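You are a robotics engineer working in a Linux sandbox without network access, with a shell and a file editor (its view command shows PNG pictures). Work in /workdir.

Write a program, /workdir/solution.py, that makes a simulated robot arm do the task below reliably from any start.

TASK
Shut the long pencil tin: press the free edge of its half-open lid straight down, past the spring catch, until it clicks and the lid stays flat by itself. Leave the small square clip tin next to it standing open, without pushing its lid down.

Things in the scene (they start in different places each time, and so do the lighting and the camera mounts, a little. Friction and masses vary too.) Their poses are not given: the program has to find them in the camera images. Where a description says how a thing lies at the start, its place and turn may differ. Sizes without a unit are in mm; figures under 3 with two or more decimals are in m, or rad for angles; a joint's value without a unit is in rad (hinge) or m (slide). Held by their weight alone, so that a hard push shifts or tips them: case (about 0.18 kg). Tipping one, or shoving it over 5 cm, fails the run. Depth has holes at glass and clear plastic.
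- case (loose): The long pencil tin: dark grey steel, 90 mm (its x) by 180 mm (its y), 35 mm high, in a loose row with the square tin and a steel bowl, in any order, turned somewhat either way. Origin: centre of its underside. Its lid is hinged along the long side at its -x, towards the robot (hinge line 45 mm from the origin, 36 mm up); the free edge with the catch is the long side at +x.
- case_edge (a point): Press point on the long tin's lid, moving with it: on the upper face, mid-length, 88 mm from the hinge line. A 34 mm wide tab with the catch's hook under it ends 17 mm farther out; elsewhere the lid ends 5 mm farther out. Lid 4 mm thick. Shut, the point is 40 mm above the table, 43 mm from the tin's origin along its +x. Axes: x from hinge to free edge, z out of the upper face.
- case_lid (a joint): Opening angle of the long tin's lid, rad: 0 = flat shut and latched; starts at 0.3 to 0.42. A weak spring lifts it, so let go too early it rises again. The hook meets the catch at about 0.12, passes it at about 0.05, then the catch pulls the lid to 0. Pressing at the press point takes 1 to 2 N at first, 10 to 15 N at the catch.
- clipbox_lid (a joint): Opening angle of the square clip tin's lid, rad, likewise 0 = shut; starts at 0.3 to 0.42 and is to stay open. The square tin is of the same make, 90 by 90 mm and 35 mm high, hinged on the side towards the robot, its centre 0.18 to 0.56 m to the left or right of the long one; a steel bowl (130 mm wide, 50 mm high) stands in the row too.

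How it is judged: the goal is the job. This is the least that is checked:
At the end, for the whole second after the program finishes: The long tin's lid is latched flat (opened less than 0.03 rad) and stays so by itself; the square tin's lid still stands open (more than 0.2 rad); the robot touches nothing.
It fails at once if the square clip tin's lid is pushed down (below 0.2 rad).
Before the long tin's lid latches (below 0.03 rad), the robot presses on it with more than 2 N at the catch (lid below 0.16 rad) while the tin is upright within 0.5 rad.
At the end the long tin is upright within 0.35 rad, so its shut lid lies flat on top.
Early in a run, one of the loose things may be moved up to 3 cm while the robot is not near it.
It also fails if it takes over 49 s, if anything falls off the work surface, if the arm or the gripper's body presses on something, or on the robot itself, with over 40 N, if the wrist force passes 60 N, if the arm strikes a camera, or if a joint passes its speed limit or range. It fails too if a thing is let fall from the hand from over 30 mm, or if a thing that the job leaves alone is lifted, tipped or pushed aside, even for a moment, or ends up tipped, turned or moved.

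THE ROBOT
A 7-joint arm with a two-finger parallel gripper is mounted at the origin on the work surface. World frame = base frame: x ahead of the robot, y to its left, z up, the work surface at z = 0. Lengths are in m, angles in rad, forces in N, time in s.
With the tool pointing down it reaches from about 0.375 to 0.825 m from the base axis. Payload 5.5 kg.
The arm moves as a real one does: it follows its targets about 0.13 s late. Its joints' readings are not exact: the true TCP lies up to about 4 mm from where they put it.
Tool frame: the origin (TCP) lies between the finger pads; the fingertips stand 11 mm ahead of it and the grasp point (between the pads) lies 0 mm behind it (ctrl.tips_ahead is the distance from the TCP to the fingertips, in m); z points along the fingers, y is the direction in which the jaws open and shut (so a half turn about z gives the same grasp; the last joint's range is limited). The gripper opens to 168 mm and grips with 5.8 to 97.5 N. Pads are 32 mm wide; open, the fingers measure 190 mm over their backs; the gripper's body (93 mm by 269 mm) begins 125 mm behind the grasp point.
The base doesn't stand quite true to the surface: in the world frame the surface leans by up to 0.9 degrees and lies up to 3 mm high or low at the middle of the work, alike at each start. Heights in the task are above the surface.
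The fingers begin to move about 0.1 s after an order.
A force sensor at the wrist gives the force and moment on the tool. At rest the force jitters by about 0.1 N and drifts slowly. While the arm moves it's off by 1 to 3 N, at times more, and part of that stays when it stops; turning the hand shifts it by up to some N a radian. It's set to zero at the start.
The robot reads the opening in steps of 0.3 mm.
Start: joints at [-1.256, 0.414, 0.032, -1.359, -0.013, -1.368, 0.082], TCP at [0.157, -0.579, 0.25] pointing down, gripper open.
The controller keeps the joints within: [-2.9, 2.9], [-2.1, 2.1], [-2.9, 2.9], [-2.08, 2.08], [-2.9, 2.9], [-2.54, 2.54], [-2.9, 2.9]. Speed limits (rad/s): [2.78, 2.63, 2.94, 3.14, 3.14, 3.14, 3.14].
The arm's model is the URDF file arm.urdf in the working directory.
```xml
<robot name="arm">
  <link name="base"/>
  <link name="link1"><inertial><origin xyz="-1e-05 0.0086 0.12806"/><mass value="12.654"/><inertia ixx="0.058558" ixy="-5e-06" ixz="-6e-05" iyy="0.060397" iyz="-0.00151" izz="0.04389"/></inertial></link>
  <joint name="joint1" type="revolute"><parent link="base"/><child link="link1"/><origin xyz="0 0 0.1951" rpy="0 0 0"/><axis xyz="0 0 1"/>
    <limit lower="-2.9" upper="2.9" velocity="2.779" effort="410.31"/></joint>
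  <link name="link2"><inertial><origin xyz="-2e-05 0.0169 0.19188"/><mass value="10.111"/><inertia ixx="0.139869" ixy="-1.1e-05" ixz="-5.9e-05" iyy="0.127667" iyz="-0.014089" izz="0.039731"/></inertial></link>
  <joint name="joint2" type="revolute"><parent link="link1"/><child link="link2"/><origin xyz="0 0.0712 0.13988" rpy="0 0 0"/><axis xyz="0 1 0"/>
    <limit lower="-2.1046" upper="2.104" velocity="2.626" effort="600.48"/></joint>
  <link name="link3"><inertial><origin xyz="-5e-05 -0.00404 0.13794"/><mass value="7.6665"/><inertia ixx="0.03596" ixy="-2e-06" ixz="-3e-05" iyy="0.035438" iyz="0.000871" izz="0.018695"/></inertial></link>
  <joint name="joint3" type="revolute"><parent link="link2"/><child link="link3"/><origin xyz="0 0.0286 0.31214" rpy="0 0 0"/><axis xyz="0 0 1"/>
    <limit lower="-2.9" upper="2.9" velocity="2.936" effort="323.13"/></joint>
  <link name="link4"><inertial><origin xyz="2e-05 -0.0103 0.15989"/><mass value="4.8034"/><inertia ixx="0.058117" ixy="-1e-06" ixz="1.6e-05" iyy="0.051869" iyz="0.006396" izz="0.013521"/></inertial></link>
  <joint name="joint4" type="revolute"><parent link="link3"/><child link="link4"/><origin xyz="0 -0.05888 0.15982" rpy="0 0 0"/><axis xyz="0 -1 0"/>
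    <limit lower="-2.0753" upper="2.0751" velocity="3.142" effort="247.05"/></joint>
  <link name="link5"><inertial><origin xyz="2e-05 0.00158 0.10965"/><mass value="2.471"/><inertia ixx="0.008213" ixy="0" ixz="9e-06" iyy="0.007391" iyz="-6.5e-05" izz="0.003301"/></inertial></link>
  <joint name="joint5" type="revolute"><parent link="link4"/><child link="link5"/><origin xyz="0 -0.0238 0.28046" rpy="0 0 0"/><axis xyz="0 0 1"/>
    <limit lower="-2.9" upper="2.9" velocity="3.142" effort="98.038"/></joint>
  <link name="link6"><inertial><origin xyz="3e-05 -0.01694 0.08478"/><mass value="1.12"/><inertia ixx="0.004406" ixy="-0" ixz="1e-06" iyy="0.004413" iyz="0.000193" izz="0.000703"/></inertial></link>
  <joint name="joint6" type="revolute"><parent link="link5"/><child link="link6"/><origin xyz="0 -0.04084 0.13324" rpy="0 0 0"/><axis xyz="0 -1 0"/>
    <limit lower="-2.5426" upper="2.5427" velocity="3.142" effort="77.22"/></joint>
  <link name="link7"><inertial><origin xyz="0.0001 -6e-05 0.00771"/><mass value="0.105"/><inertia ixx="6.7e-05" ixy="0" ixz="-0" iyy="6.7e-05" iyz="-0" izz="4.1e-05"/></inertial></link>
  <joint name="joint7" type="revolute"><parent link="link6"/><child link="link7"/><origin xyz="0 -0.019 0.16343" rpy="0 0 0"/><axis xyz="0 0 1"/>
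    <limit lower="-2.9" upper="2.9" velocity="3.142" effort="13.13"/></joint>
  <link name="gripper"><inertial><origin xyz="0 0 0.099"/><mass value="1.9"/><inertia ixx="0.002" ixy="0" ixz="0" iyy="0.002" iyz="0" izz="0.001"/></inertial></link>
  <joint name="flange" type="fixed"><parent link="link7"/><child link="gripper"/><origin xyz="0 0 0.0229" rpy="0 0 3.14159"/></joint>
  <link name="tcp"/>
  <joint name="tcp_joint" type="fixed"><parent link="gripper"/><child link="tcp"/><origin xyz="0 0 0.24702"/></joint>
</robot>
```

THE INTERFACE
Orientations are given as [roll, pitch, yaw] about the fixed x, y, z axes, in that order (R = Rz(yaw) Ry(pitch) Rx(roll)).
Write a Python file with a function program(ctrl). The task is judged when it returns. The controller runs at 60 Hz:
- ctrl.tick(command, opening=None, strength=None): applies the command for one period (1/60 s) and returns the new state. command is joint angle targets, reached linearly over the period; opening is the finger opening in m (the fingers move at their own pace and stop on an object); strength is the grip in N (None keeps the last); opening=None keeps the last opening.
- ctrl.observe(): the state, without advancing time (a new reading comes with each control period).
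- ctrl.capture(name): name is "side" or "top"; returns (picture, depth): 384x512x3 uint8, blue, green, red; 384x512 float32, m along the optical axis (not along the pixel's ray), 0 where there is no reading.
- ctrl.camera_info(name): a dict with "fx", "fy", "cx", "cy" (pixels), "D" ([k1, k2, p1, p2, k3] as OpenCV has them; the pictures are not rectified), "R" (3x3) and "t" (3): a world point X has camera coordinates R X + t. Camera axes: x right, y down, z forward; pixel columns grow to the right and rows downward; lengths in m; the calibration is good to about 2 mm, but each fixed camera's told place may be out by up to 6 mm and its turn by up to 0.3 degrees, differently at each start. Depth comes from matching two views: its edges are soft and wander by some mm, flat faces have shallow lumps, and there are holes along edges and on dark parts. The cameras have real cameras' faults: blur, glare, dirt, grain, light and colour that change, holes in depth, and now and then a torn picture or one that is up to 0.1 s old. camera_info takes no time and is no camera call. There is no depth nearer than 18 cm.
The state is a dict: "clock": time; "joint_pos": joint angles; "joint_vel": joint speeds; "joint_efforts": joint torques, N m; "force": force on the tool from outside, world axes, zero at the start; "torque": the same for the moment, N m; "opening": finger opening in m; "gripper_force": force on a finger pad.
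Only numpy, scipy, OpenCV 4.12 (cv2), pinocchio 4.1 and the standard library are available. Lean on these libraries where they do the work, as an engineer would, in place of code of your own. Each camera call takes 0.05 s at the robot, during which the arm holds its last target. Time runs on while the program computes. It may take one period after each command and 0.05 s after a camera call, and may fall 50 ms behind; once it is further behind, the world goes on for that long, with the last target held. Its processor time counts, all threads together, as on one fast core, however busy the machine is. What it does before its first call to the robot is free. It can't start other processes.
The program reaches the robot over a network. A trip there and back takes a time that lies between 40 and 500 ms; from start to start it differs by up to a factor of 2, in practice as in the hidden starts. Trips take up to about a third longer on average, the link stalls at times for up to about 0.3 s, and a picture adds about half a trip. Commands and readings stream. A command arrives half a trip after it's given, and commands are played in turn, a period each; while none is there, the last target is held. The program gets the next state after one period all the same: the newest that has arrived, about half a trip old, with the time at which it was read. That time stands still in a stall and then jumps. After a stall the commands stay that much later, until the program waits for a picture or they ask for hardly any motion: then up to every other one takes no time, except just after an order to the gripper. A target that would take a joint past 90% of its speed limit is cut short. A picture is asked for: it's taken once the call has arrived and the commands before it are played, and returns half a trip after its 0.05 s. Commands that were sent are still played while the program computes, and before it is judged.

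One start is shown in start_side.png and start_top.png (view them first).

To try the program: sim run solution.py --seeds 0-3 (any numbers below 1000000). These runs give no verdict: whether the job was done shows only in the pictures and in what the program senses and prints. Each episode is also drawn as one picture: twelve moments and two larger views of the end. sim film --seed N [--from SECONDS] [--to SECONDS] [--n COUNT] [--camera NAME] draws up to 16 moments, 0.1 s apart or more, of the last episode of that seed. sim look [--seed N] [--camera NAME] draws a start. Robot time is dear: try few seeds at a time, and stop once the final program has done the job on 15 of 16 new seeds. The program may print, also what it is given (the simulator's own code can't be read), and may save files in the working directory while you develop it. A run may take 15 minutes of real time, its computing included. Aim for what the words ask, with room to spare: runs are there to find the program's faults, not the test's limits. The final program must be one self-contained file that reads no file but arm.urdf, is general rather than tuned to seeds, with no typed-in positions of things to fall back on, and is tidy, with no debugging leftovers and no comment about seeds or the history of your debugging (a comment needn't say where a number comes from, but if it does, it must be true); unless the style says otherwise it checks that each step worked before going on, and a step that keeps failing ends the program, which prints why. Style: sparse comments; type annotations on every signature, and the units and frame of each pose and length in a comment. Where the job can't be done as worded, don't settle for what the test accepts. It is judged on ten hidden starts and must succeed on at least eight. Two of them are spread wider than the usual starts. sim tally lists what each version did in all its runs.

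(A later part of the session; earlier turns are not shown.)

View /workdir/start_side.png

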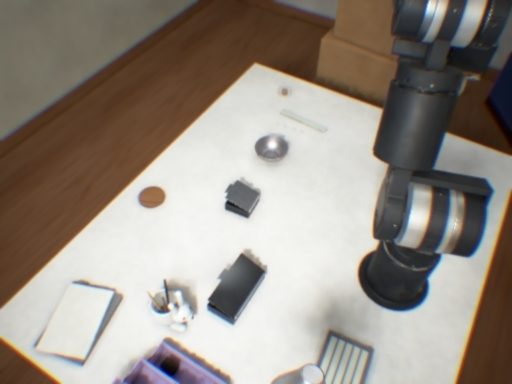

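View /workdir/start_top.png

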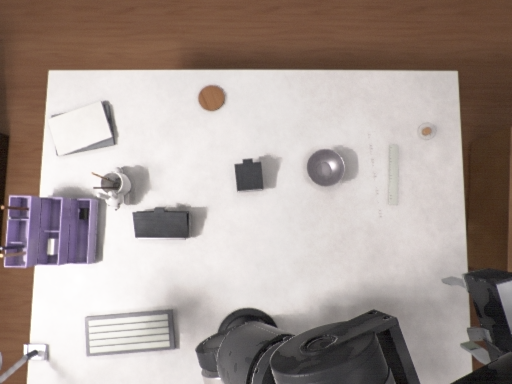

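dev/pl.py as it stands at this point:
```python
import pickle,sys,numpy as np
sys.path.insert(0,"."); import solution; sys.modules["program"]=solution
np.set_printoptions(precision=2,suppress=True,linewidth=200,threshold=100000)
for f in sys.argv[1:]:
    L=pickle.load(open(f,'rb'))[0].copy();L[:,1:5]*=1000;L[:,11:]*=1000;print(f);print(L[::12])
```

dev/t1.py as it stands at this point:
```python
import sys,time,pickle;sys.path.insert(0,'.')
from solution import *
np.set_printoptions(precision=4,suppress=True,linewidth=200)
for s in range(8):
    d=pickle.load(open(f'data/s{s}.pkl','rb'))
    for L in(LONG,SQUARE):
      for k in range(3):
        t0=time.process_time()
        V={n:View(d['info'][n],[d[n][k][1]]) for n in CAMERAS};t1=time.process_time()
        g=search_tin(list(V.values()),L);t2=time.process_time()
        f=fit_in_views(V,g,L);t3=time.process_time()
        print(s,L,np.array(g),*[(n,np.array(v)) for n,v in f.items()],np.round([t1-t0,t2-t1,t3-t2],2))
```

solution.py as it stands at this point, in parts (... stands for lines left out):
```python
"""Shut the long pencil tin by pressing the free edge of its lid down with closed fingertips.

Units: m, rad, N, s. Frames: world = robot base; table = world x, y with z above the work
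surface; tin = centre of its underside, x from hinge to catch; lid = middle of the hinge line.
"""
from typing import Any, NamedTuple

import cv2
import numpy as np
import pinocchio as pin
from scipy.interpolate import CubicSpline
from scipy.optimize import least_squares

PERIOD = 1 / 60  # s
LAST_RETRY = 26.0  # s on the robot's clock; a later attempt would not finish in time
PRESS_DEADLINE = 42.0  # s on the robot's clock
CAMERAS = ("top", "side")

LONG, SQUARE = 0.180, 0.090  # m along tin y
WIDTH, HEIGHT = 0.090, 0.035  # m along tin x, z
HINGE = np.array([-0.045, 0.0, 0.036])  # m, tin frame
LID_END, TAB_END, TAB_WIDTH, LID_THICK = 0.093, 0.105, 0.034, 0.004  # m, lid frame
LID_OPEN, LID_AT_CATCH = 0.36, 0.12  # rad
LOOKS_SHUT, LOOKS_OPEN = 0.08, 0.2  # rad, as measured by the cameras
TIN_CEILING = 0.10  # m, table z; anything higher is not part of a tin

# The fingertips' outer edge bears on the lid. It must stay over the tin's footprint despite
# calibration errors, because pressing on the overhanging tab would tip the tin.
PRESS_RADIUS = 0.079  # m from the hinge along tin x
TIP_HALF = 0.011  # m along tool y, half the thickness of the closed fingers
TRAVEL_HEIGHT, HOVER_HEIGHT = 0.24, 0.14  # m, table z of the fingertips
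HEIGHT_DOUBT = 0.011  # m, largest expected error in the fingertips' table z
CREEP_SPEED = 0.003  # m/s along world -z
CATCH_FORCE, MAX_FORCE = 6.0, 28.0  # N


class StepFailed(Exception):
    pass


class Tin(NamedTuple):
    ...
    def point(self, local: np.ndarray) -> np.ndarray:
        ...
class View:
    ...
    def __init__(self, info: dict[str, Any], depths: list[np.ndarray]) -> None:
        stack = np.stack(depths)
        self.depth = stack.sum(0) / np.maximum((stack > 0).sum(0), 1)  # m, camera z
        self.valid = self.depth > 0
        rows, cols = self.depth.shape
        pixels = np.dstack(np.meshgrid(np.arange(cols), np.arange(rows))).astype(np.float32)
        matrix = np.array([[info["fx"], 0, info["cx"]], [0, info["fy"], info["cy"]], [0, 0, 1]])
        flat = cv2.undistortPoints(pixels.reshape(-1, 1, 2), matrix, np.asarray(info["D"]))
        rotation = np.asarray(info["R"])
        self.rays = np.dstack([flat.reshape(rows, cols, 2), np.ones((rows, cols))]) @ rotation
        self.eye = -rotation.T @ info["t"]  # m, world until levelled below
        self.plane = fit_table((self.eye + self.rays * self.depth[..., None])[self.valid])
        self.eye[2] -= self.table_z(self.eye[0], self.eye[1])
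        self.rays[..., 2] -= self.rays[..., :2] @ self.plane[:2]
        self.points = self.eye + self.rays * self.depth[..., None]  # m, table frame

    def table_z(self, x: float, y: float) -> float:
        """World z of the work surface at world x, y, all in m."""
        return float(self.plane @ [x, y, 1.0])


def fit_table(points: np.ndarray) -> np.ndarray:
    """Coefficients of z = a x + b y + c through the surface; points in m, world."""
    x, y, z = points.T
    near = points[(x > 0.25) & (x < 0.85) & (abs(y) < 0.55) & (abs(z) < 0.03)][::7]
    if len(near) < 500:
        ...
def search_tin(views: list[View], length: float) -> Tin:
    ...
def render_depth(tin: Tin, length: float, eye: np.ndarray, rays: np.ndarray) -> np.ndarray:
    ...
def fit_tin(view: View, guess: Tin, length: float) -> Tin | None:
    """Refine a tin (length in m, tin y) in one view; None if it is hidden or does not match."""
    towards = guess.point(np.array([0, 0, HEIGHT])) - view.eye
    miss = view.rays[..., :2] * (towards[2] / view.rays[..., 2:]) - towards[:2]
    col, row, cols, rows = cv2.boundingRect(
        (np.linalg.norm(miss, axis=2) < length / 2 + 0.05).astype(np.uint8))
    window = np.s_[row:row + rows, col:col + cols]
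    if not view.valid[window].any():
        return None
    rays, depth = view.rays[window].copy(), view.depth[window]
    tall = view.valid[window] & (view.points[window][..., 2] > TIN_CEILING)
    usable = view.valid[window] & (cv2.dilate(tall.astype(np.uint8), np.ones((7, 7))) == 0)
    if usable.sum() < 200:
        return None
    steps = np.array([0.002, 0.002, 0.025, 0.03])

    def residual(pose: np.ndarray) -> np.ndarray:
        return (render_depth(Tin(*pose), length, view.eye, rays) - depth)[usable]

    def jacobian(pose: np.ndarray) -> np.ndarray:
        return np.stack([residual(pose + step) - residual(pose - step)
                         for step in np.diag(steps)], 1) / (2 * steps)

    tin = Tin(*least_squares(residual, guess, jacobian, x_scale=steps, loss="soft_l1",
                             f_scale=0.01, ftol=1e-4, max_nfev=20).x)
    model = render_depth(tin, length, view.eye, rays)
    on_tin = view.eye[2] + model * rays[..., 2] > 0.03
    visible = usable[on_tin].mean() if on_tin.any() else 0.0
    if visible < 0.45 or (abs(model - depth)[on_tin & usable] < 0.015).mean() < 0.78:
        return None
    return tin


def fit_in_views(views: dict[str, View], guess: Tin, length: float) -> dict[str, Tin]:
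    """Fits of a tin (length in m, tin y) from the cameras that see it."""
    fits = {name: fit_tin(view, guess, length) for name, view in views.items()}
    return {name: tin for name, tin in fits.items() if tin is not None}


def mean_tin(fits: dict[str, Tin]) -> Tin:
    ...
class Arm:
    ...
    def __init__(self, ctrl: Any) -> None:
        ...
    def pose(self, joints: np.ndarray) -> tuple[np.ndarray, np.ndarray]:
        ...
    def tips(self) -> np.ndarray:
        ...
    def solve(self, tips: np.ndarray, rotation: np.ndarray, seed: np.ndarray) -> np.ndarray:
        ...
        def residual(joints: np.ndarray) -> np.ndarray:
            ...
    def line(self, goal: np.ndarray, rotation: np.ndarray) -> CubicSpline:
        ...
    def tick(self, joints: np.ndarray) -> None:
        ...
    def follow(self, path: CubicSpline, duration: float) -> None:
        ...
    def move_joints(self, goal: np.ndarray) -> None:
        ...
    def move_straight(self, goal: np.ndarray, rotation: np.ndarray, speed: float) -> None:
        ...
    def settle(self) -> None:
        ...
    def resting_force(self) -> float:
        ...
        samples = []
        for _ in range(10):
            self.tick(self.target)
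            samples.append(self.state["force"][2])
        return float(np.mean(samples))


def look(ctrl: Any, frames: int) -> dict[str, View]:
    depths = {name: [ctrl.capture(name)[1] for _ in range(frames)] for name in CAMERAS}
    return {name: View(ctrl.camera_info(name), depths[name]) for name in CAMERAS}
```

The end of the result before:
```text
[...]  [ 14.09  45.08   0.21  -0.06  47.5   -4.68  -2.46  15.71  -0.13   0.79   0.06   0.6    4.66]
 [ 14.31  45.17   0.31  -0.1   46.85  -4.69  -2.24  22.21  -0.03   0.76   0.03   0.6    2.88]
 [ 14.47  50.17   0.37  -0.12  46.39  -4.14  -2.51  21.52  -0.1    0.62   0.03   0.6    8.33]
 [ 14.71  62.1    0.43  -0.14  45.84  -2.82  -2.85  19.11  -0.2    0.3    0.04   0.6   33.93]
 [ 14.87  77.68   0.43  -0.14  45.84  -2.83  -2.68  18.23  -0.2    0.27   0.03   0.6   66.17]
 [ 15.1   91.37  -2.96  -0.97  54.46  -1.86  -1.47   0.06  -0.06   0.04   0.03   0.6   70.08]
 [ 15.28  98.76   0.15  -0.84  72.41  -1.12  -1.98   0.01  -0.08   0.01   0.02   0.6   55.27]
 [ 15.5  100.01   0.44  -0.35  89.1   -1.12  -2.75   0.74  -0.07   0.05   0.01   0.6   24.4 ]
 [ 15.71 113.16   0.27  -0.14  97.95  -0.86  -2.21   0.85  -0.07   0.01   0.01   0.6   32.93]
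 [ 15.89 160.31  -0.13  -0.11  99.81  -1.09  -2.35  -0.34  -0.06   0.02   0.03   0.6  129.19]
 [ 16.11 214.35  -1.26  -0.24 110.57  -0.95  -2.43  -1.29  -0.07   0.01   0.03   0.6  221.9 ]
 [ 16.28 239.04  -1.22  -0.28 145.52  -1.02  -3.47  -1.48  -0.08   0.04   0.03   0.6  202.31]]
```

```bash
cd /workdir; rm data/e_*; python3 - <<'E'
s=open('dev/exp.py').read()
s=s.replace("HINGE[0]+PRESS_RADIUS-TIP_HALF","HINGE[0]+.084*np.cos(tin.lid)-.004*np.sin(tin.lid)-.010")
a=s.index("    for s in np.linspace(0,1,int(.032");b=s.index("    arm.move_straight(p+up*.1,R")
s=s[:a]+"""    s=0;peak=0;click=False
    while s<1 and arm.state['clock']<30:
        f=arm.state['force'][2]-f0; peak=max(peak,f)
        click|=peak>8 and f<3
        if f>(8 if click else 32): break
        s+=.0025*(1-max(f,0)/42)/60/.032; arm.tick(path(s))
"""+s[b:]
s=s.replace("for _ in range(50)","for _ in range(25)")
open('dev/exp.py','w').write(s)
E
sim run dev/exp.py --seeds 0,1,4 || echo fail; sed -i 's/print(L\[::12\])/print(L[300:-110:10,:11])/' dev/pl.py; python3 dev/pl.py data/e_*.pkl
```

```text
seed 0: ran (26.17 s, 0.78 s of it while the program computed)
  peaks (forces smoothed over 0.04 s; joint_speed as a share of its limit): {'wrist_N': 23.79, 'joint_speed': 0.5}
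  printed:
    {'top': Tin(x=np.float64(0.5755924299228459), y=np.float64(0.06467385984982203), yaw=np.float64(-0.363263490247573), lid=np.float64(0.2906237300567811)), 'side': Tin(x=np.float64(0.5667427287154718), y=np.float64(0.0671703805638548), yaw=np.float64(-0.36316890951280484), lid=np.float64(0.28142727605710505))}
    [ 0.59403062  0.05723236 -0.00098377]
    [ 0.09604934  0.41456672  0.03215626 -1.35974976 -0.01312374 -1.36840028
     -1.07944407] [ 0.14552782  0.40693698  0.03229852 -1.36845858 -0.01295467 -1.36642544
     -1.02981265]
    {'side': Tin(x=np.float64(0.5674670663928747), y=np.float64(0.0678789702533063), yaw=np.float64(-0.36752346590135876), lid=np.float64(0.2848600827307797))}
    {'top': Tin(x=np.float64(0.5703431242679252), y=np.float64(0.06599761445707789), yaw=np.float64(-0.363247035969197), lid=np.float64(0.0035224314525388032)), 'side': Tin(x=np.float64(0.5624086343093215), y=np.float64(0.06789736830350245), yaw=np.float64(-0.358801127197645), lid=np.float64(-0.01800408400398162))}
seed 1: ran (22.92 s, 0.75 s of it while the program computed)
  peaks (forces smoothed over 0.04 s; joint_speed as a share of its limit): {'wrist_N': 26.72, 'joint_speed': 0.4}
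  printed:
    {'top': Tin(x=np.float64(0.48561702521952804), y=np.float64(-0.24507057772332855), yaw=np.float64(0.1754641583877386), lid=np.float64(0.3637273601458765)), 'side': Tin(x=np.float64(0.4881309560140901), y=np.float64(-0.26124373643567406), yaw=np.float64(0.16378296460448205), lid=np.float64(0.36300304275442846))}
    [ 0.50865053 -0.2494275  -0.00649483]
    [-0.45591483  0.41456837  0.03215376 -1.35975154 -0.01312324 -1.36839554
      0.97734228] [-0.40392281  0.34644461  0.03193915 -1.46901239 -0.01102229 -1.32659993
      1.02990502]
    {'side': Tin(x=np.float64(0.4867798654870552), y=np.float64(-0.25851033649658556), yaw=np.float64(0.16215154767065146), lid=np.float64(0.3701949144137603))}
    {'top': Tin(x=np.float64(0.4811833760009942), y=np.float64(-0.2449819157429412), yaw=np.float64(0.1758539636608953), lid=np.float64(0.010613848905440279)), 'side': Tin(x=np.float64(0.4827995869064405), y=np.float64(-0.2593831734389157), yaw=np.float64(0.16762449497825105), lid=np.float64(0.01252354297332912))}
seed 4: ran (23.47 s, 0.81 s of it while the program computed)
  peaks (forces smoothed over 0.04 s; joint_speed as a share of its limit): {'wrist_N': 24.33, 'joint_speed': 0.52}
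  printed:
    {'top': Tin(x=np.float64(0.643437824659805), y=np.float64(0.23460696368099535), yaw=np.float64(-0.780301705941369), lid=np.float64(0.37924981160844595)), 'side': Tin(x=np.float64(0.6466607030529694), y=np.float64(0.2350731949102954), yaw=np.float64(-0.7617100067403816), lid=np.float64(0.40350069069817085))}
    [ 0.66019855  0.2201207  -0.00730965]
    [ 0.32182487  0.41456844  0.03215441 -1.35974869 -0.01312286 -1.3683966
     -0.44588078] [ 0.36596644  0.63216356  0.03374785 -1.02860266 -0.02009519 -1.47994968
     -0.40483725]
    {'top': Tin(x=np.float64(0.6438644107620407), y=np.float64(0.2357984390701453), yaw=np.float64(-0.7644815813341694), lid=np.float64(0.3840426467810203)), 'side': Tin(x=np.float64(0.6463309290910064), y=np.float64(0.23612492466656373), yaw=np.float64(-0.7627620430627883), lid=np.float64(0.3590450977242166))}
    {'top': Tin(x=np.float64(0.6379801767935637), y=np.float64(0.23718743070986129), yaw=np.float64(-0.7781461540696692), lid=np.float64(-0.003603943918291122)), 'side': Tin(x=np.float64(0.6434621549533696), y=np.float64(0.23881731702561018), yaw=np.float64(-0.7677090628095926), lid=np.float64(-0.012400364092973844))}
seed 0 drawn, picture: /workdir/pics/film_13_0.png
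seed 1 drawn, picture: /workdir/pics/film_13_1.png
seed 4 drawn, picture: /workdir/pics/film_13_4.png
3 run
data/e_486.pkl
[[10.01 56.39 -0.03 -0.04 57.52  0.37 -0.82  1.77 -0.24 -0.17 -0.02]
 [10.16 55.99 -0.    0.07 57.17  0.48 -1.    1.89 -0.24 -0.18 -0.02]
 [10.38 55.6   0.09  0.06 56.66  1.11 -0.17  1.96 -0.06 -0.3   0.  ]
 [10.54 55.2   0.07  0.08 56.27  0.95 -0.2   1.92 -0.03 -0.33  0.  ]
 [10.62 54.8   0.07  0.09 56.08  1.37  0.18  1.91 -0.   -0.32  0.01]
 [10.84 54.41 -0.02  0.05 55.5   0.86  0.39  2.03  0.11 -0.29  0.01]
 [11.04 54.01  0.    0.05 55.09  0.93  0.17  2.03  0.09 -0.3   0.01]
 [11.18 53.62  0.02  0.04 54.87  1.12  0.36  2.03  0.09 -0.31  0.01]
 [11.38 53.22  0.05  0.04 54.33  1.47  0.31  2.18  0.07 -0.32  0.  ]
 [11.49 52.83  0.04  0.06 53.97  1.17 -0.01  1.91  0.03 -0.32 -0.01]
 [11.68 52.43  0.06  0.06 53.56  1.09 -0.16  1.91  0.04 -0.33  0.  ]
 [11.85 52.04  0.05  0.08 53.11  1.03 -0.17  2.2   0.   -0.33  0.  ]
 [12.03 51.64  0.05  0.09 52.72  1.31 -0.19  2.04  0.02 -0.34  0.01]
 [12.21 51.25  0.07  0.09 52.29  0.92  0.38  4.1   0.09 -0.33  0.01]
 [12.36 50.89  0.11  0.04 52.17  0.63  2.14  6.75  0.57 -0.22  0.03]
 [12.53 50.56  0.15  0.03 52.01 -0.69  2.94 12.18  0.9   0.08  0.03]
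 [12.71 50.28  0.18  0.03 51.84 -0.52  3.49 15.66  1.05  0.04  0.02]
 [12.83 50.04  0.21  0.02 51.72 -1.64  4.48 20.89  1.3   0.24  0.05]
 [13.01 49.83  0.26  0.01 51.41 -1.63  4.98 23.35  1.5   0.21  0.04]
 [13.21 49.65  0.3   0.01 51.27 -1.49  5.01 18.25  1.44  0.24  0.04]
 [13.38 49.46  0.33  0.   51.02 -1.63  6.25 25.67  1.73  0.24  0.05]
 [13.54 49.28  0.39 -0.03 50.81 -1.1   3.99 18.19  1.11  0.13  0.04]
 [13.7  49.09  0.42 -0.03 50.61 -1.38  4.82 24.24  1.38  0.14  0.05]
 [13.84 48.92  0.43 -0.04 50.61 -1.81  4.93 24.1   1.43  0.29  0.04]
 [14.04 48.75  0.45 -0.03 50.52 -1.51  4.71 19.13  1.35  0.24  0.03]
 [14.21 48.55  0.5  -0.03 50.09 -0.94  5.82 25.7   1.65  0.01  0.06]
 [14.37 48.39  0.51 -0.03 50.09 -1.45  6.   25.43  1.71  0.16  0.05]
 [14.45 48.23  0.51 -0.04 50.09 -2.11  6.09 25.7   1.75  0.26  0.04]
 [14.69 48.03  0.62 -0.07 49.31  1.02  2.77 12.91  0.81 -0.37  0.02]
 [14.88 47.78  0.65 -0.07 49.12  0.61  3.79 17.88  1.07 -0.29  0.03]
 [15.03 47.54  0.66 -0.08 49.12  0.03  3.85 17.95  1.13 -0.14  0.02]
 [15.2  47.31  0.69 -0.07 48.93  0.71  3.38 10.74  0.99 -0.25  0.03]
 [15.36 47.05  0.72 -0.08 48.53  0.92  3.57 17.72  0.99 -0.42  0.02]
 [15.48 46.81  0.73 -0.09 48.52  0.07  3.8  17.62  1.09 -0.17  0.01]
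 [15.66 46.54  0.77 -0.09 47.98  1.24  3.19 17.32  0.89 -0.5   0.03]
 [15.84 46.24  0.63 -0.2  47.51  1.88  1.8  11.61  0.55 -0.67 -0.01]
 [15.97 45.94  0.65 -0.2  47.46  1.11  2.42 13.36  0.66 -0.45 -0.  ]
 [16.2  45.66  0.66 -0.21 46.96  1.14  1.5  12.94  0.43 -0.56  0.01]
 [16.37 45.33  0.55 -0.2  46.48  1.61  1.48 10.91  0.44 -0.61 -0.  ]
 [16.53 44.99  0.43 -0.16 46.14  1.48  0.03  7.29 -0.06 -0.55  0.01]
 [16.68 45.66  0.16 -0.05 45.75  1.4  -0.47  5.57 -0.15 -0.54  0.  ]
 [16.87 50.29  0.15 -0.03 45.38  1.23 -0.12  6.49 -0.05 -0.42 -0.  ]]
data/e_571.pkl
[[10.33 56.34 -0.01 -0.08 57.29 -0.47 -2.81  1.59 -0.17 -0.19  0.03]
 [10.51 55.94  0.04 -0.14 56.88 -0.42 -2.26  1.84 -0.03 -0.21  0.04]
 [10.64 55.54  0.02 -0.14 56.56 -0.59 -2.85  1.66 -0.11 -0.21  0.04]
 [10.82 55.14  0.01 -0.14 56.19 -0.62 -3.01  1.85 -0.15 -0.2   0.05]
 [11.01 54.74 -0.01 -0.13 55.68 -0.52 -2.68  1.73 -0.14 -0.21  0.03]
 [11.17 54.34 -0.02 -0.12 55.27 -0.94 -2.64  1.72 -0.15 -0.21  0.03]
 [11.32 53.94  0.   -0.14 54.97 -1.04 -2.55  1.72 -0.12 -0.17  0.03]
 [11.49 53.54  0.04 -0.17 54.56 -0.73 -2.47  1.6  -0.1  -0.21  0.03]
 [11.67 53.14  0.02 -0.16 54.22 -0.76 -2.94  1.99 -0.14 -0.21  0.03]
 [11.81 52.74 -0.   -0.16 53.82 -0.6  -2.64  1.79 -0.13 -0.21  0.04]
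 [11.94 52.34 -0.01 -0.15 53.48 -0.34 -2.44  1.77 -0.15 -0.21  0.02]
 [12.14 51.94 -0.01 -0.14 53.06 -0.44 -2.74  1.64 -0.17 -0.21  0.03]
 [12.32 51.54 -0.01 -0.12 52.58 -0.45 -2.58  1.64 -0.14 -0.21  0.01]
 [12.48 51.14 -0.01 -0.12 52.14 -0.56 -2.49  2.02 -0.14 -0.2   0.03]
 [12.68 50.75 -0.01 -0.11 51.76 -0.55 -2.72  1.84 -0.16 -0.2   0.01]
 [12.84 50.35  0.03 -0.15 51.31 -0.47 -2.02  2.03  0.01 -0.24  0.03]
 [13.01 49.95  0.02 -0.15 50.88 -0.19 -2.73  2.02 -0.09 -0.24  0.03]
 [13.17 49.55  0.01 -0.15 50.52 -0.47 -2.47  2.17 -0.15 -0.22  0.03]
 [13.29 49.16 -0.01 -0.14 50.2  -0.55 -2.62  1.91 -0.15 -0.22  0.03]
 [13.51 48.76 -0.01 -0.13 49.72 -0.63 -2.6   1.99 -0.15 -0.21  0.03]
 [13.62 48.36 -0.   -0.12 49.49 -0.64 -2.63  1.94 -0.16 -0.2   0.02]
 [13.83 47.96 -0.01 -0.11 48.9  -0.85 -2.84  1.98 -0.16 -0.22  0.03]
 [13.96 47.57  0.01 -0.16 48.62 -1.03 -1.95  2.34  0.06 -0.2   0.04]
 [14.15 47.18  0.08 -0.14 48.33 -1.35 -2.06  5.58 -0.08 -0.06  0.03]
 [14.33 46.84  0.13 -0.17 48.15 -2.38 -1.67  9.78  0.1   0.23  0.05]
 [14.46 46.54  0.16 -0.17 48.03 -3.24 -2.02 13.99  0.04  0.44  0.05]
 [14.67 46.27  0.23 -0.2  47.74 -4.06 -1.67 17.51  0.16  0.63  0.05]
 [14.84 46.05  0.26 -0.2  47.64 -5.27 -1.73 20.74  0.14  0.91  0.05]
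 [14.96 45.82  0.28 -0.2  47.38 -4.23 -2.11 19.08 -0.05  0.64  0.04]
 [15.16 45.62  0.32 -0.22 47.28 -5.33 -1.32 22.03  0.17  0.93  0.04]
 [15.31 45.39  0.34 -0.22 46.98 -4.1  -2.19 18.44 -0.04  0.56  0.04]
 [15.49 45.18  0.38 -0.22 46.84 -4.92 -2.6  22.35 -0.15  0.82  0.03]
 [15.68 44.97  0.42 -0.25 46.47 -3.13 -2.63 18.58 -0.12  0.47  0.05]
 [15.82 44.76  0.44 -0.24 46.34 -4.17 -2.81 21.81 -0.2   0.64  0.03]
 [15.96 44.56  0.46 -0.24 46.34 -4.82 -2.85 21.74 -0.23  0.84  0.04]
 [16.18 44.34  0.49 -0.26 45.95 -3.19 -2.82 17.45 -0.21  0.35  0.04]
 [16.31 44.13  0.52 -0.29 45.75 -4.12 -2.25 22.1   0.03  0.62  0.04]
 [16.51 43.93  0.56 -0.28 45.32 -2.2  -3.04 16.36 -0.32  0.14  0.02]
 [16.6  43.7   0.58 -0.29 45.19 -2.65 -3.17 19.55 -0.3   0.25  0.03]
 [16.82 43.47  0.6  -0.3  45.19 -3.75 -2.42 19.06 -0.12  0.58  0.04]
 [17.   43.21  0.64 -0.3  44.64 -1.97 -3.86 17.39 -0.48  0.06  0.02]
 [17.18 42.98  0.66 -0.32 44.55 -2.74 -2.64 18.54 -0.17  0.3   0.04]
 [17.29 42.75  0.67 -0.32 44.55 -3.46 -3.14 18.67 -0.2   0.47  0.02]
 [17.44 42.47  0.7  -0.32 44.01 -1.59 -4.18 16.44 -0.53 -0.08  0.04]
 [17.65 42.16  0.72 -0.31 43.45 -0.4  -3.7  10.3  -0.36 -0.35  0.02]
 [17.79 41.85  0.74 -0.31 43.39 -1.43 -3.74 12.69 -0.42 -0.1   0.02]
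 [17.98 41.53  0.73 -0.29 42.93 -0.29 -3.18  9.51 -0.31 -0.43  0.03]
 [18.18 41.2   0.63 -0.28 42.44  0.33 -2.49  6.54 -0.05 -0.51  0.03]
 [18.28 40.89  0.64 -0.28 42.22  0.24 -2.89  3.88 -0.18 -0.4   0.03]
 [18.51 40.52  0.29 -0.31 41.56 -0.68 -2.22  2.44 -0.05 -0.24  0.02]
 [18.63 40.15  0.04 -0.35 41.11 -0.57 -2.26  2.06 -0.04 -0.24  0.04]
 [18.83 39.77 -0.03 -0.35 40.72 -0.65 -2.21  3.13 -0.1  -0.28  0.02]
 [18.98 39.37 -0.29 -0.39 40.34 -0.86 -2.49  2.4  -0.02 -0.24  0.03]
 [19.18 38.98 -0.2  -0.36 39.96 -2.61 -2.26  7.5  -0.03  0.32  0.02]
 [19.33 39.04 -0.1  -0.35 39.85 -3.82 -2.67  8.33 -0.09  0.6   0.03]
 [19.5  41.86 -0.08 -0.35 39.75 -5.5  -2.64 15.81 -0.06  1.03  0.03]
 [19.62 49.3  -0.07 -0.35 39.71 -5.98 -2.51 18.55 -0.04  1.22  0.03]]
data/e_645.pkl
[[10.58 56.39  0.05 -0.12 57.44  2.03 -0.39  1.96 -0.12 -0.28  0.  ]
 [10.78 55.99  0.03 -0.12 56.94  1.78 -0.52  1.93 -0.13 -0.25  0.02]
 [10.97 55.6   0.02 -0.11 56.46  2.1  -0.39  2.3  -0.13 -0.26  0.01]
 [11.13 55.2   0.01 -0.1  56.13  1.81 -0.23  2.33 -0.14 -0.25  0.01]
 [11.28 54.8   0.02 -0.09 55.76  1.66 -0.54  2.21 -0.16 -0.23 -0.  ]
 [11.47 54.42  0.08 -0.12 55.46  0.71 -0.46  5.6  -0.14 -0.01  0.  ]
 [11.62 54.07  0.11 -0.12 55.3   0.22 -1.01  8.8  -0.34  0.1   0.01]
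 [11.78 53.75  0.15 -0.14 55.21 -0.47 -0.94 10.68 -0.3   0.31  0.01]
 [11.93 53.46  0.17 -0.15 55.04 -1.22 -1.37 14.76 -0.49  0.44  0.02]
 [12.13 53.19  0.21 -0.17 54.95 -2.74 -1.12 18.1  -0.39  0.89  0.02]
 [12.29 52.96  0.31 -0.12 54.81 -1.93 -1.43 14.92 -0.46  0.69  0.01]
 [12.46 52.71  0.36 -0.15 54.61 -2.47 -0.78 20.32 -0.3   0.84  0.02]
 [12.62 52.5   0.38 -0.15 54.61 -3.35 -0.98 20.54 -0.4   1.08  0.01]
 [12.74 52.28  0.39 -0.15 54.38 -2.11 -1.83 17.06 -0.6   0.71  0.01]
 [12.94 52.08  0.43 -0.19 54.14 -3.14 -1.28 23.55 -0.44  0.93  0.02]
 [13.11 51.89  0.44 -0.19 54.13 -3.74 -1.56 23.56 -0.52  1.14  0.02]
 [13.29 51.69  0.59 -0.17 53.69 -2.18 -0.96 23.65 -0.46  0.72  0.02]
 [13.44 51.45  0.64 -0.22 53.18 -0.72 -1.37 20.07 -0.5   0.35  0.03]
 [13.62 51.23  0.65 -0.21 53.17 -1.6  -1.74 19.83 -0.56  0.55  0.03]
 [13.8  51.01  0.66 -0.21 53.15 -2.03 -1.82 20.84 -0.64  0.71  0.  ]
 [13.94 50.81  0.67 -0.21 53.09 -2.37 -2.27 22.87 -0.7   0.78  0.02]
 [14.13 50.6   0.72 -0.19 52.72 -0.28 -2.37 17.03 -0.86  0.26  0.03]
 [14.28 50.34  0.76 -0.26 51.96  0.76 -2.52 17.09 -0.81 -0.09  0.01]
 [14.44 50.09  0.78 -0.28 51.91  0.33 -2.26 17.23 -0.71  0.09  0.03]
 [14.56 49.84  0.79 -0.27 51.9  -0.21 -2.37 17.39 -0.74  0.24  0.02]
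 [14.8  49.61  0.81 -0.27 51.82 -1.   -2.96 20.71 -0.92  0.44  0.02]
 [14.94 49.34  0.85 -0.19 50.95  1.57 -1.43  7.34 -0.44 -0.27  0.  ]
 [15.12 49.04  0.87 -0.21 50.61  1.64 -2.53 13.69 -0.73 -0.32  0.02]
 [15.26 48.76  0.89 -0.2  50.6   1.12 -2.91 13.71 -0.8  -0.13  0.02]
 [15.46 48.46  0.89 -0.18 49.99  1.98 -2.11 12.74 -0.6  -0.41  0.02]
 [15.62 48.12  0.82 -0.17 49.42  2.35 -0.87 10.23 -0.23 -0.47  0.02]
 [15.77 47.81  0.83 -0.16 49.42  1.24 -1.29 10.23 -0.33 -0.19  0.02]
 [15.94 47.48  0.79 -0.16 49.02  2.8  -0.81  7.7  -0.19 -0.59  0.03]
 [16.12 47.1   0.4  -0.28 48.07  2.57  0.46  4.93  0.13 -0.52  0.02]
 [16.3  46.71  0.05 -0.4  47.58  1.18 -0.2   0.64 -0.   -0.1   0.01]
 [16.46 46.3   0.02 -0.41 47.12  1.22 -0.11  3.15 -0.02 -0.14  0.01]
 [16.63 45.94  0.05 -0.4  47.05 -0.03 -0.32  6.78 -0.08  0.25  0.01]
 [16.8  46.19  0.07 -0.4  46.99 -1.41 -0.66 10.03 -0.13  0.56  0.02]
 [16.93 49.9   0.21 -0.33 46.9  -1.11 -0.81 11.51 -0.19  0.54  0.03]]
```

```bash
cd /workdir; python3 - <<'E'
s=open('solution.py').read()
def rep(a,b):
    global s
    assert s.count(a)==1,a
    s=s.replace(a,b)
rep('''LAST_RETRY = 26.0  # s on the robot's clock; a later attempt would not finish in time
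PRESS_DEADLINE = 42.0  # s on the robot's clock
CAMERAS = ("top", "side")
''','''LAST_ATTEMPT, LAST_LOOK, LAST_PUSH = 32.0, 40.5, 44.5  # s on the robot's clock
ATTEMPTS = 4
CAMERAS = ("side", "top")
''')
rep('''LOOKS_SHUT, LOOKS_OPEN = 0.08, 0.2  # rad, as measured by the cameras
''','''SHUT_IF_CLICKED, SHUT_ANYWAY = 0.045, 0.02  # rad, as measured by the cameras
MOVED = 0.005  # m in world x, y; smaller differences between two looks are noise
''')
rep('''PRESS_RADIUS = 0.079  # m from the hinge along tin x
TIP_HALF = 0.011  # m along tool y, half the thickness of the closed fingers
TRAVEL_HEIGHT, HOVER_HEIGHT = 0.24, 0.14  # m, table z of the fingertips
HEIGHT_DOUBT = 0.011  # m, largest expected error in the fingertips' table z
CREEP_SPEED = 0.003  # m/s along world -z
CATCH_FORCE, MAX_FORCE = 6.0, 28.0  # N
''','''PRESS_RADIUS = 0.084  # m along lid x
TIP_HALF = 0.010  # m along tool y, from the TCP to the fingertips' outer edge
TRAVEL_Z, HOVER_Z, ABOVE_LID_Z = 0.24, 0.14, 0.085  # m, world z of the fingertips
HEIGHT_DOUBT = 0.010  # m in world z, allowance for the surface's height and the arm's error
CREEP_SPEED = 0.0025  # m/s along world -z when unloaded
CATCH_TRAVEL, SEAT_TRAVEL = 0.004, 0.0015  # m along world -z, before and after the click
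CATCH_FORCE, RELEASED_FORCE, MAX_FORCE, STANDSTILL_FORCE = 8.0, 6.0, 37.0, 46.0  # N
''')
rep('''        self.plane = fit_table((self.eye + self.rays * self.depth[..., None])[self.valid])
        self.eye[2] -= self.table_z(self.eye[0], self.eye[1])
        self.rays[..., 2] -= self.rays[..., :2] @ self.plane[:2]
''','''        plane = fit_table((self.eye + self.rays * self.depth[..., None])[self.valid])
        self.eye[2] -= self.eye[:2] @ plane[:2] + plane[2]
        self.rays[..., 2] -= self.rays[..., :2] @ plane[:2]
''')
rep('''
    def table_z(self, x: float, y: float) -> float:
        """World z of the work surface at world x, y, all in m."""
        return float(self.plane @ [x, y, 1.0])
''','')
s=s[:s.index("def fit_in_views")]+'''def look(ctrl: Any, frames: int) -> dict[str, View]:
    depths = {name: [ctrl.capture(name)[1] for _ in range(frames)] for name in CAMERAS}
    return {name: View(ctrl.camera_info(name), depths[name]) for name in CAMERAS}


def fit_in_views(views: dict[str, View], guess: Tin, length: float) -> dict[str, Tin]:
    """Fits of a tin (length in m, tin y) from the cameras that see it."""
    fits = {name: fit_tin(view, guess, length) for name, view in views.items()}
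    return {name: tin for name, tin in fits.items() if tin is not None}


def find_tin(views: dict[str, View], length: float, last: Tin | None) -> dict[str, Tin]:
    """Fit a tin (length in m, tin y) where it last was, or else wherever the search puts it."""
    fits = fit_in_views(views, last._replace(lid=LID_AT_CATCH), length) if last else {}
    if len(fits) < len(views):
        searched = fit_in_views(views, search_tin(list(views.values()), length), length)
        fits = max(fits, searched, key=len)
    return fits


def mean_tin(fits: dict[str, Tin]) -> Tin:
    return Tin(*np.mean(list(fits.values()), axis=0))


def has_moved(before: Tin, after: Tin) -> bool:
    return np.hypot(after.x - before.x, after.y - before.y) > MOVED


class Arm:
    """Moves the fingertips, with the tool pointing down."""

    def __init__(self, ctrl: Any) -> None:
        self.ctrl = ctrl
        self.model = pin.buildModelFromUrdf("arm.urdf")
        self.data = self.model.createData()
        self.frame = self.model.getFrameId("tcp")
        self.state = ctrl.observe()
        self.home = np.array(self.state["joint_pos"])  # rad
        self.target = self.home.copy()  # rad

    def clock(self) -> float:
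        return self.ctrl.observe()["clock"]

    def pose(self, joints: np.ndarray) -> tuple[np.ndarray, np.ndarray]:
        """Fingertip position (m) and tool rotation, world, for joint angles in rad."""
        pin.framesForwardKinematics(self.model, self.data, np.asarray(joints))
        tool = self.data.oMf[self.frame]
        return tool.act(np.array([0, 0, self.ctrl.tips_ahead])), tool.rotation.copy()

    def yaw(self, joints: np.ndarray) -> float:
        """Tool yaw (rad, world) for joint angles in rad."""
        return pin.rpy.matrixToRpy(self.pose(joints)[1])[2]

    def tips_z(self) -> float:
        """Last reported fingertip height, m, world."""
        return self.pose(self.state["joint_pos"])[0][2]

    def solve(self, tips: np.ndarray, yaw: float, near: np.ndarray) -> np.ndarray:
        """Joints (rad) for fingertips (m) and yaw (rad), world; leans at the limits of reach."""
        rotation = pin.rpy.rpyToMatrix(np.pi, 0.0, yaw)

        def residual(joints: np.ndarray) -> np.ndarray:
            position, actual = self.pose(joints)
            return np.concatenate([position - tips, 0.03 * pin.log3(actual @ rotation.T),
                                   0.001 * (joints - near), 0.01 * (joints - near)[2:3]])

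        limit = self.model.upperPositionLimit - 0.04
        joints = least_squares(residual, np.clip(near, -limit, limit), bounds=(-limit, limit),
                               gtol=1e-11).x
        if np.linalg.norm(self.pose(joints)[0] - tips) > 0.002:
            raise StepFailed(f"cannot reach {tips.round(3)}")
        return joints

    def joints_above(self, spot: np.ndarray, yaw: float) -> np.ndarray:
        """Joints (rad) at travel height over spot (m, world); yaw (rad, world) is modulo pi."""
        near = self.home.copy()
        home_tips = self.pose(near)[0]
        near[0] += np.arctan2(spot[1], spot[0]) - np.arctan2(home_tips[1], home_tips[0])
        swung = self.yaw(near)
        turn = (yaw - swung + np.pi / 2) % np.pi - np.pi / 2
        near[6] -= turn
        return self.solve(np.array([spot[0], spot[1], TRAVEL_Z]), swung + turn, near)

    def vertical_path(self, z: float) -> CubicSpline:
        """Joints (rad) over 0..1 that take the fingertips straight to height z (m, world)."""
        start, yaw = self.pose(self.target)[0], self.yaw(self.target)
        knots = [self.target]
        for tips in np.linspace(start, [start[0], start[1], z], 6)[1:]:
            knots.append(self.solve(tips, yaw, knots[-1]))
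        return CubicSpline(np.linspace(0, 1, len(knots)), knots)

    def tick(self, joints: np.ndarray) -> None:
        """Send joint targets (rad) for one period."""
        self.target = joints
        self.state = self.ctrl.tick(joints)

    def follow(self, path: CubicSpline, duration: float) -> None:
        for t in np.linspace(0, 1, int(duration / PERIOD) + 1)[1:]:
            self.tick(path(t**3 * (10 - 15 * t + 6 * t**2)))

    def move_joints(self, goal: np.ndarray) -> None:
        """Move to joint angles in rad."""
        self.follow(CubicSpline([0, 1], [self.target, goal]), 0.4 + abs(goal - self.target).max())

    def move_to_height(self, z: float, speed: float) -> None:
        """Move the fingertips straight to height z (m, world) at a mean speed in m/s."""
        self.follow(self.vertical_path(z), 0.2 + abs(z - self.pose(self.target)[0][2]) / speed)

    def hold(self, duration: float) -> float:
        """Keep still for duration (s); returns the median wrist force along world z, N."""
        samples = []
        for _ in range(int(duration / PERIOD)):
            self.tick(self.target)
            samples.append(self.state["force"][2])
        return float(np.median(samples))

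    def settle(self) -> None:
        for _ in range(int(2.5 / PERIOD)):
            self.tick(self.target)
            if abs(self.state["joint_pos"] - self.target).max() < 0.004:
                return
        raise StepFailed("the arm did not reach its target")


def hover(arm: Arm, tin: Tin) -> None:
    """Bring the closed fingertips over the free edge, the gripper's long side across the tin."""
    reach = PRESS_RADIUS * np.cos(tin.lid) - LID_THICK * np.sin(tin.lid) - TIP_HALF  # m, tin x
    arm.move_joints(arm.joints_above(tin.point(HINGE + [reach, 0, 0]), tin.yaw + np.pi / 2))
    arm.move_to_height(HOVER_Z, 0.15)
    arm.settle()
    if arm.state["opening"] > 0.004:
        raise StepFailed("the fingers did not close")


def confirm_in_place(ctrl: Any, fits: dict[str, Tin], seen_steady: bool) -> None:
    """Compare each camera with its own earlier fit, so that its calibration error cancels."""
    for name, before in fits.items():
        after = fit_tin(View(ctrl.camera_info(name), [ctrl.capture(name)[1]]), before, LONG)
        if after is not None:
            if has_moved(before, after):
                raise StepFailed("the long tin has moved")
            return
    if not seen_steady:
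        raise StepFailed("the long tin is not to be seen under the hand")


def press(arm: Arm) -> bool:
    """Press straight down; True if the force rose at the catch and then fell away (the click)."""
    zero = arm.hold(0.15)
    shut_z = HINGE[2] + LID_THICK  # m, world, as are the two heights below
    start_z = shut_z + PRESS_RADIUS * np.sin(LID_AT_CATCH) + HEIGHT_DOUBT
    end_z = shut_z - HEIGHT_DOUBT
    arm.move_to_height(ABOVE_LID_Z, 0.08)
    arm.move_to_height(start_z, 0.025)

    path = arm.vertical_path(end_z)
    recent: deque[float] = deque(maxlen=11)
    progress, peak, stale, catch_z = 0.0, 0.0, 0, None
    while progress < 1 and arm.state["clock"] < LAST_PUSH:
        force = arm.state["force"][2] - zero
        if force > MAX_FORCE:
            break
        if not stale:
            recent.append(force)
        smooth = float(np.median(recent))  # the hook slips in jerks, which are not the click
        peak = max(peak, smooth)
        if catch_z is None:
            if smooth > CATCH_FORCE:
                catch_z = arm.tips_z()  # m, world
        elif catch_z - arm.tips_z() > CATCH_TRAVEL and smooth < max(RELEASED_FORCE, 0.3 * peak):
            print(f"Click {1000 * (catch_z - arm.tips_z()):.1f} mm into the catch, "
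                  f"after {peak:.0f} N.")
            arm.move_to_height(arm.tips_z() - SEAT_TRAVEL, CREEP_SPEED)
            arm.hold(0.3)
            return True
        # Readings come late: slow down under load, and wait while the link stalls.
        if stale < 4:
            speed = CREEP_SPEED * (1 - max(force, 0.0) / STANDSTILL_FORCE)
            progress += speed * PERIOD / (start_z - end_z)
        read_at = arm.state["clock"]
        arm.tick(path(progress))
        stale = stale + 1 if arm.state["clock"] == read_at else 0
    print(f"No click felt, pressing with up to {peak:.0f} N.")
    return False


def report(views: dict[str, View], tin: Tin) -> None:
    square = find_tin(views, SQUARE, None)
    square_lid = f"at {mean_tin(square).lid:.2f} rad" if square else "not seen"
    print(f"The long tin is shut (lid at {tin.lid:.3f} rad); the square tin's lid is {square_lid}.")


def program(ctrl: Any) -> None:
    arm = Arm(ctrl)
    ctrl.tick(arm.target, opening=0.0, strength=60.0)
    last, clicked, problem = None, False, ""
    for attempt in range(ATTEMPTS + 1):
        if arm.clock() > LAST_LOOK:
            problem = "no time is left to check the lid"
            break
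        try:
            if attempt:
                arm.move_joints(arm.home)
            views = look(ctrl, frames=2)
            fits = find_tin(views, LONG, last)
            if not fits:
                raise StepFailed("the long tin was not found")
            tin = mean_tin(fits)
            print(f"Long tin at ({tin.x:.3f}, {tin.y:.3f}) m, yaw {tin.yaw:.2f} rad, "
                  f"lid {tin.lid:.2f} rad, seen by {' and '.join(fits)}.")
            if last and tin.lid < (SHUT_IF_CLICKED if clicked else SHUT_ANYWAY):
                report(views, tin)
                return
            if attempt == ATTEMPTS or arm.clock() > LAST_ATTEMPT:
                problem = "the lid is still open, with no attempt or time left"
                break
            seen_steady = last is not None and not has_moved(last, tin)
            last = tin
            hover(arm, tin)
            confirm_in_place(ctrl, fits, seen_steady)
            clicked = press(arm)
        except StepFailed as failure:
            problem = str(failure)
            print(f"Step failed: {problem}.")
        if arm.pose(arm.target)[0][2] < ABOVE_LID_Z:
            arm.move_to_height(ABOVE_LID_Z, 0.06)
        arm.move_to_height(TRAVEL_Z, 0.2)
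    print(f"Giving up: {problem}.")
'''
rep("from typing import","from collections import deque\nfrom typing import")
open('solution.py','w').write(s)
E
cat > dev/t2.py <<'E'
import sys,time,pickle;sys.path.insert(0,'.')
src=open('solution.py').read().replace("    if visible < 0.45","    Q.append((round(visible,2),round((abs(model - depth)[on_tin & usable] < 0.015).mean(),2)))\n    if visible < 0.45")
Q=[];exec(src)
np.set_printoptions(precision=3,suppress=True,linewidth=200,legacy='1.25')
for s in range(8):
    d=pickle.load(open(f'data/s{s}.pkl','rb'))
    print('frame diffs',[round(float((abs(d[n][k][1]-d[n][k-1][1])[(d[n][k][1]>0)&(d[n][k-1][1]>0)&(d[n][k][1]<1.6)]>.03).mean()),4) for n in CAMERAS for k in range(3)])
    V={n:View(d['info'][n],[d[n][k][1] for k in(0,1)]) for n in CAMERAS}
    Q.clear();f=find_tin(V,LONG,None);t=mean_tin(f);print(s,np.array(t),Q)
    for v in V.values(): v.valid&=np.hypot(v.points[...,0]-t.x,v.points[...,1]-t.y)>.11
    Q.clear();print('  decoy',find_tin(V,LONG,None),Q)
class C:
    tips_ahead=.011
    def observe(s): return {'joint_pos':np.array([-1.256,.414,.032,-1.359,-.013,-1.368,.082])}
a=Arm(C())
for r in(.36,.4,.45,.6,.8,.85):
  for b,y in((-.8,-1.2),(.8,0),(0,.9),(.7,1.2)):
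    t0=time.process_time();q=a.joints_above(np.array([r*np.cos(b),r*np.sin(b)]),y+np.pi/2);a.target=q
    low=min(a.pose(a.home+(q-a.home)*u)[0][2] for u in np.linspace(0,1,30))
    for z in(.14,.085,.06,.03): a.target=a.vertical_path(z)(1)
    p,R=a.pose(a.target);print(r,b,a.target,'low',round(low,3),'tilt',round(np.arccos(-R[2,2]),3),'err',round(np.hypot(*p[:2])-r,4),round(time.process_time()-t0,2))
E
python3 dev/t2.py
```

```text
frame diffs [0.0008, 0.0013, 0.0011, 0.0007, 0.0006, 0.0008]
0 [ 0.571  0.066 -0.359  0.289] [(0.99, 0.99), (1.0, 0.99)]
  decoy {} [(0.82, 0.32), (1.0, 0.25)]
frame diffs [0.0009, 0.0009, 0.0011, 0.0007, 0.0005, 0.0005]
1 [ 0.487 -0.253  0.171  0.361] [(0.96, 0.92), (1.0, 0.99)]
  decoy {} [(0.98, 0.34), (1.0, 0.26)]
frame diffs [0.0008, 0.0006, 0.0009, 0.0009, 0.0006, 0.0006]
2 [ 0.574  0.274 -0.203  0.363] [(0.99, 0.98), (0.99, 0.99)]
  decoy {} [(0.88, 0.49), (0.85, 0.41)]
frame diffs [0.0008, 0.0011, 0.0009, 0.0009, 0.0006, 0.0008]
3 [ 0.5   -0.195  0.029  0.358] [(0.96, 0.93), (1.0, 0.99)]
  decoy {} [(0.95, 0.35), (0.99, 0.23)]
frame diffs [0.0011, 0.0011, 0.0006, 0.0006, 0.0008, 0.0006]
4 [ 0.645  0.236 -0.774  0.379] [(0.96, 0.99), (1.0, 0.98)]
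  decoy {} [(0.86, 0.39), (0.84, 0.31)]
frame diffs [0.0011, 0.0014, 0.0006, 0.0006, 0.0005, 0.0007]
5 [ 0.507 -0.012 -0.639  0.394] [(0.99, 0.98), (0.99, 0.98)]
  decoy {} [(0.98, 0.37), (1.0, 0.22)]
frame diffs [0.0009, 0.0009, 0.0012, 0.0006, 0.0007, 0.0009]
6 [ 0.539 -0.002 -0.251  0.389] [(0.99, 0.96), (0.99, 0.98)]
  decoy {} [(0.98, 0.28), (0.99, 0.22)]
frame diffs [0.001, 0.0008, 0.0009, 0.0008, 0.0005, 0.0007]
7 [ 0.607  0.002 -0.321  0.337] [(1.0, 0.99), (1.0, 0.99)]
  decoy {} [(0.87, 0.31), (0.87, 0.35)]
0.36 -0.8 [-0.051  0.553 -0.798 -2.035  0.56  -0.79  -1.558] low 0.239 tilt 0.007 err 0.0002 0.05
0.36 0.8 [ 1.549  0.553 -0.798 -2.035  0.56  -0.79  -1.158] low 0.239 tilt 0.007 err 0.0002 0.05
0.36 0 [ 0.749  0.553 -0.798 -2.035  0.56  -0.79   0.285] low 0.239 tilt 0.007 err 0.0002 0.05
0.36 0.7 [ 1.449  0.553 -0.798 -2.035  0.56  -0.79   0.685] low 0.239 tilt 0.007 err 0.0002 0.05
0.4 -0.8 [-0.355  0.414 -0.41  -2.035  0.241 -0.746 -1.285] low 0.239 tilt 0.008 err 0.0001 0.05
0.4 0.8 [ 1.245  0.414 -0.41  -2.035  0.241 -0.746 -0.885] low 0.239 tilt 0.008 err 0.0001 0.05
0.4 0 [ 0.445  0.414 -0.41  -2.035  0.241 -0.746  0.557] low 0.239 tilt 0.008 err 0.0001 0.05
0.4 0.7 [ 1.145  0.414 -0.41  -2.035  0.241 -0.746  0.957] low 0.239 tilt 0.008 err 0.0001 0.05
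0.45 -0.8 [-0.725  0.355  0.023 -2.035 -0.011 -0.754 -1.066] low 0.239 tilt 0.003 err 0.0 0.04
0.45 0.8 [ 0.875  0.355  0.023 -2.035 -0.011 -0.754 -0.666] low 0.239 tilt 0.003 err 0.0 0.04
0.45 0 [ 0.075  0.355  0.023 -2.035 -0.011 -0.754  0.775] low 0.239 tilt 0.003 err 0.0 0.04
0.45 0.7 [ 0.775  0.355  0.023 -2.035 -0.011 -0.754  1.175] low 0.239 tilt 0.003 err 0.0 0.04
0.6 -0.8 [-0.751  0.597  0.031 -1.622 -0.022 -0.923 -1.082] low 0.239 tilt 0.0 err 0.0 0.03
0.6 0.8 [ 0.849  0.597  0.031 -1.622 -0.022 -0.923 -0.682] low 0.239 tilt 0.0 err 0.0 0.03
0.6 0 [ 0.049  0.597  0.031 -1.622 -0.022 -0.923  0.76 ] low 0.239 tilt 0.0 err 0.0 0.03
0.6 0.7 [ 0.749  0.597  0.031 -1.622 -0.022 -0.923  1.16 ] low 0.239 tilt 0.0 err 0.0 0.03
0.8 -0.8 [-0.76   1.003  0.035 -0.841 -0.031 -1.297 -1.104] low 0.239 tilt 0.0 err -0.0 0.04
0.8 0.8 [ 0.84   1.003  0.035 -0.841 -0.031 -1.297 -0.704] low 0.239 tilt 0.0 err -0.0 0.04
0.8 0 [ 0.04   1.003  0.035 -0.841 -0.031 -1.297  0.738] low 0.239 tilt 0.0 err -0.0 0.04
0.8 0.7 [ 0.74   1.003  0.035 -0.841 -0.031 -1.297  1.138] low 0.239 tilt 0.0 err -0.0 0.04
0.85 -0.8 [-0.76   1.172  0.043 -0.497 -0.04  -1.473 -1.111] low 0.239 tilt 0.0 err -0.0001 0.06
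0.85 0.8 [ 0.84   1.172  0.043 -0.497 -0.04  -1.473 -0.712] low 0.239 tilt 0.0 err -0.0001 0.06
0.85 0 [ 0.04   1.172  0.043 -0.497 -0.04  -1.473  0.733] low 0.239 tilt 0.0 err -0.0001 0.07
0.85 0.7 [ 0.74   1.172  0.043 -0.497 -0.04  -1.473  1.133] low 0.239 tilt 0.0 err -0.0001 0.07
```

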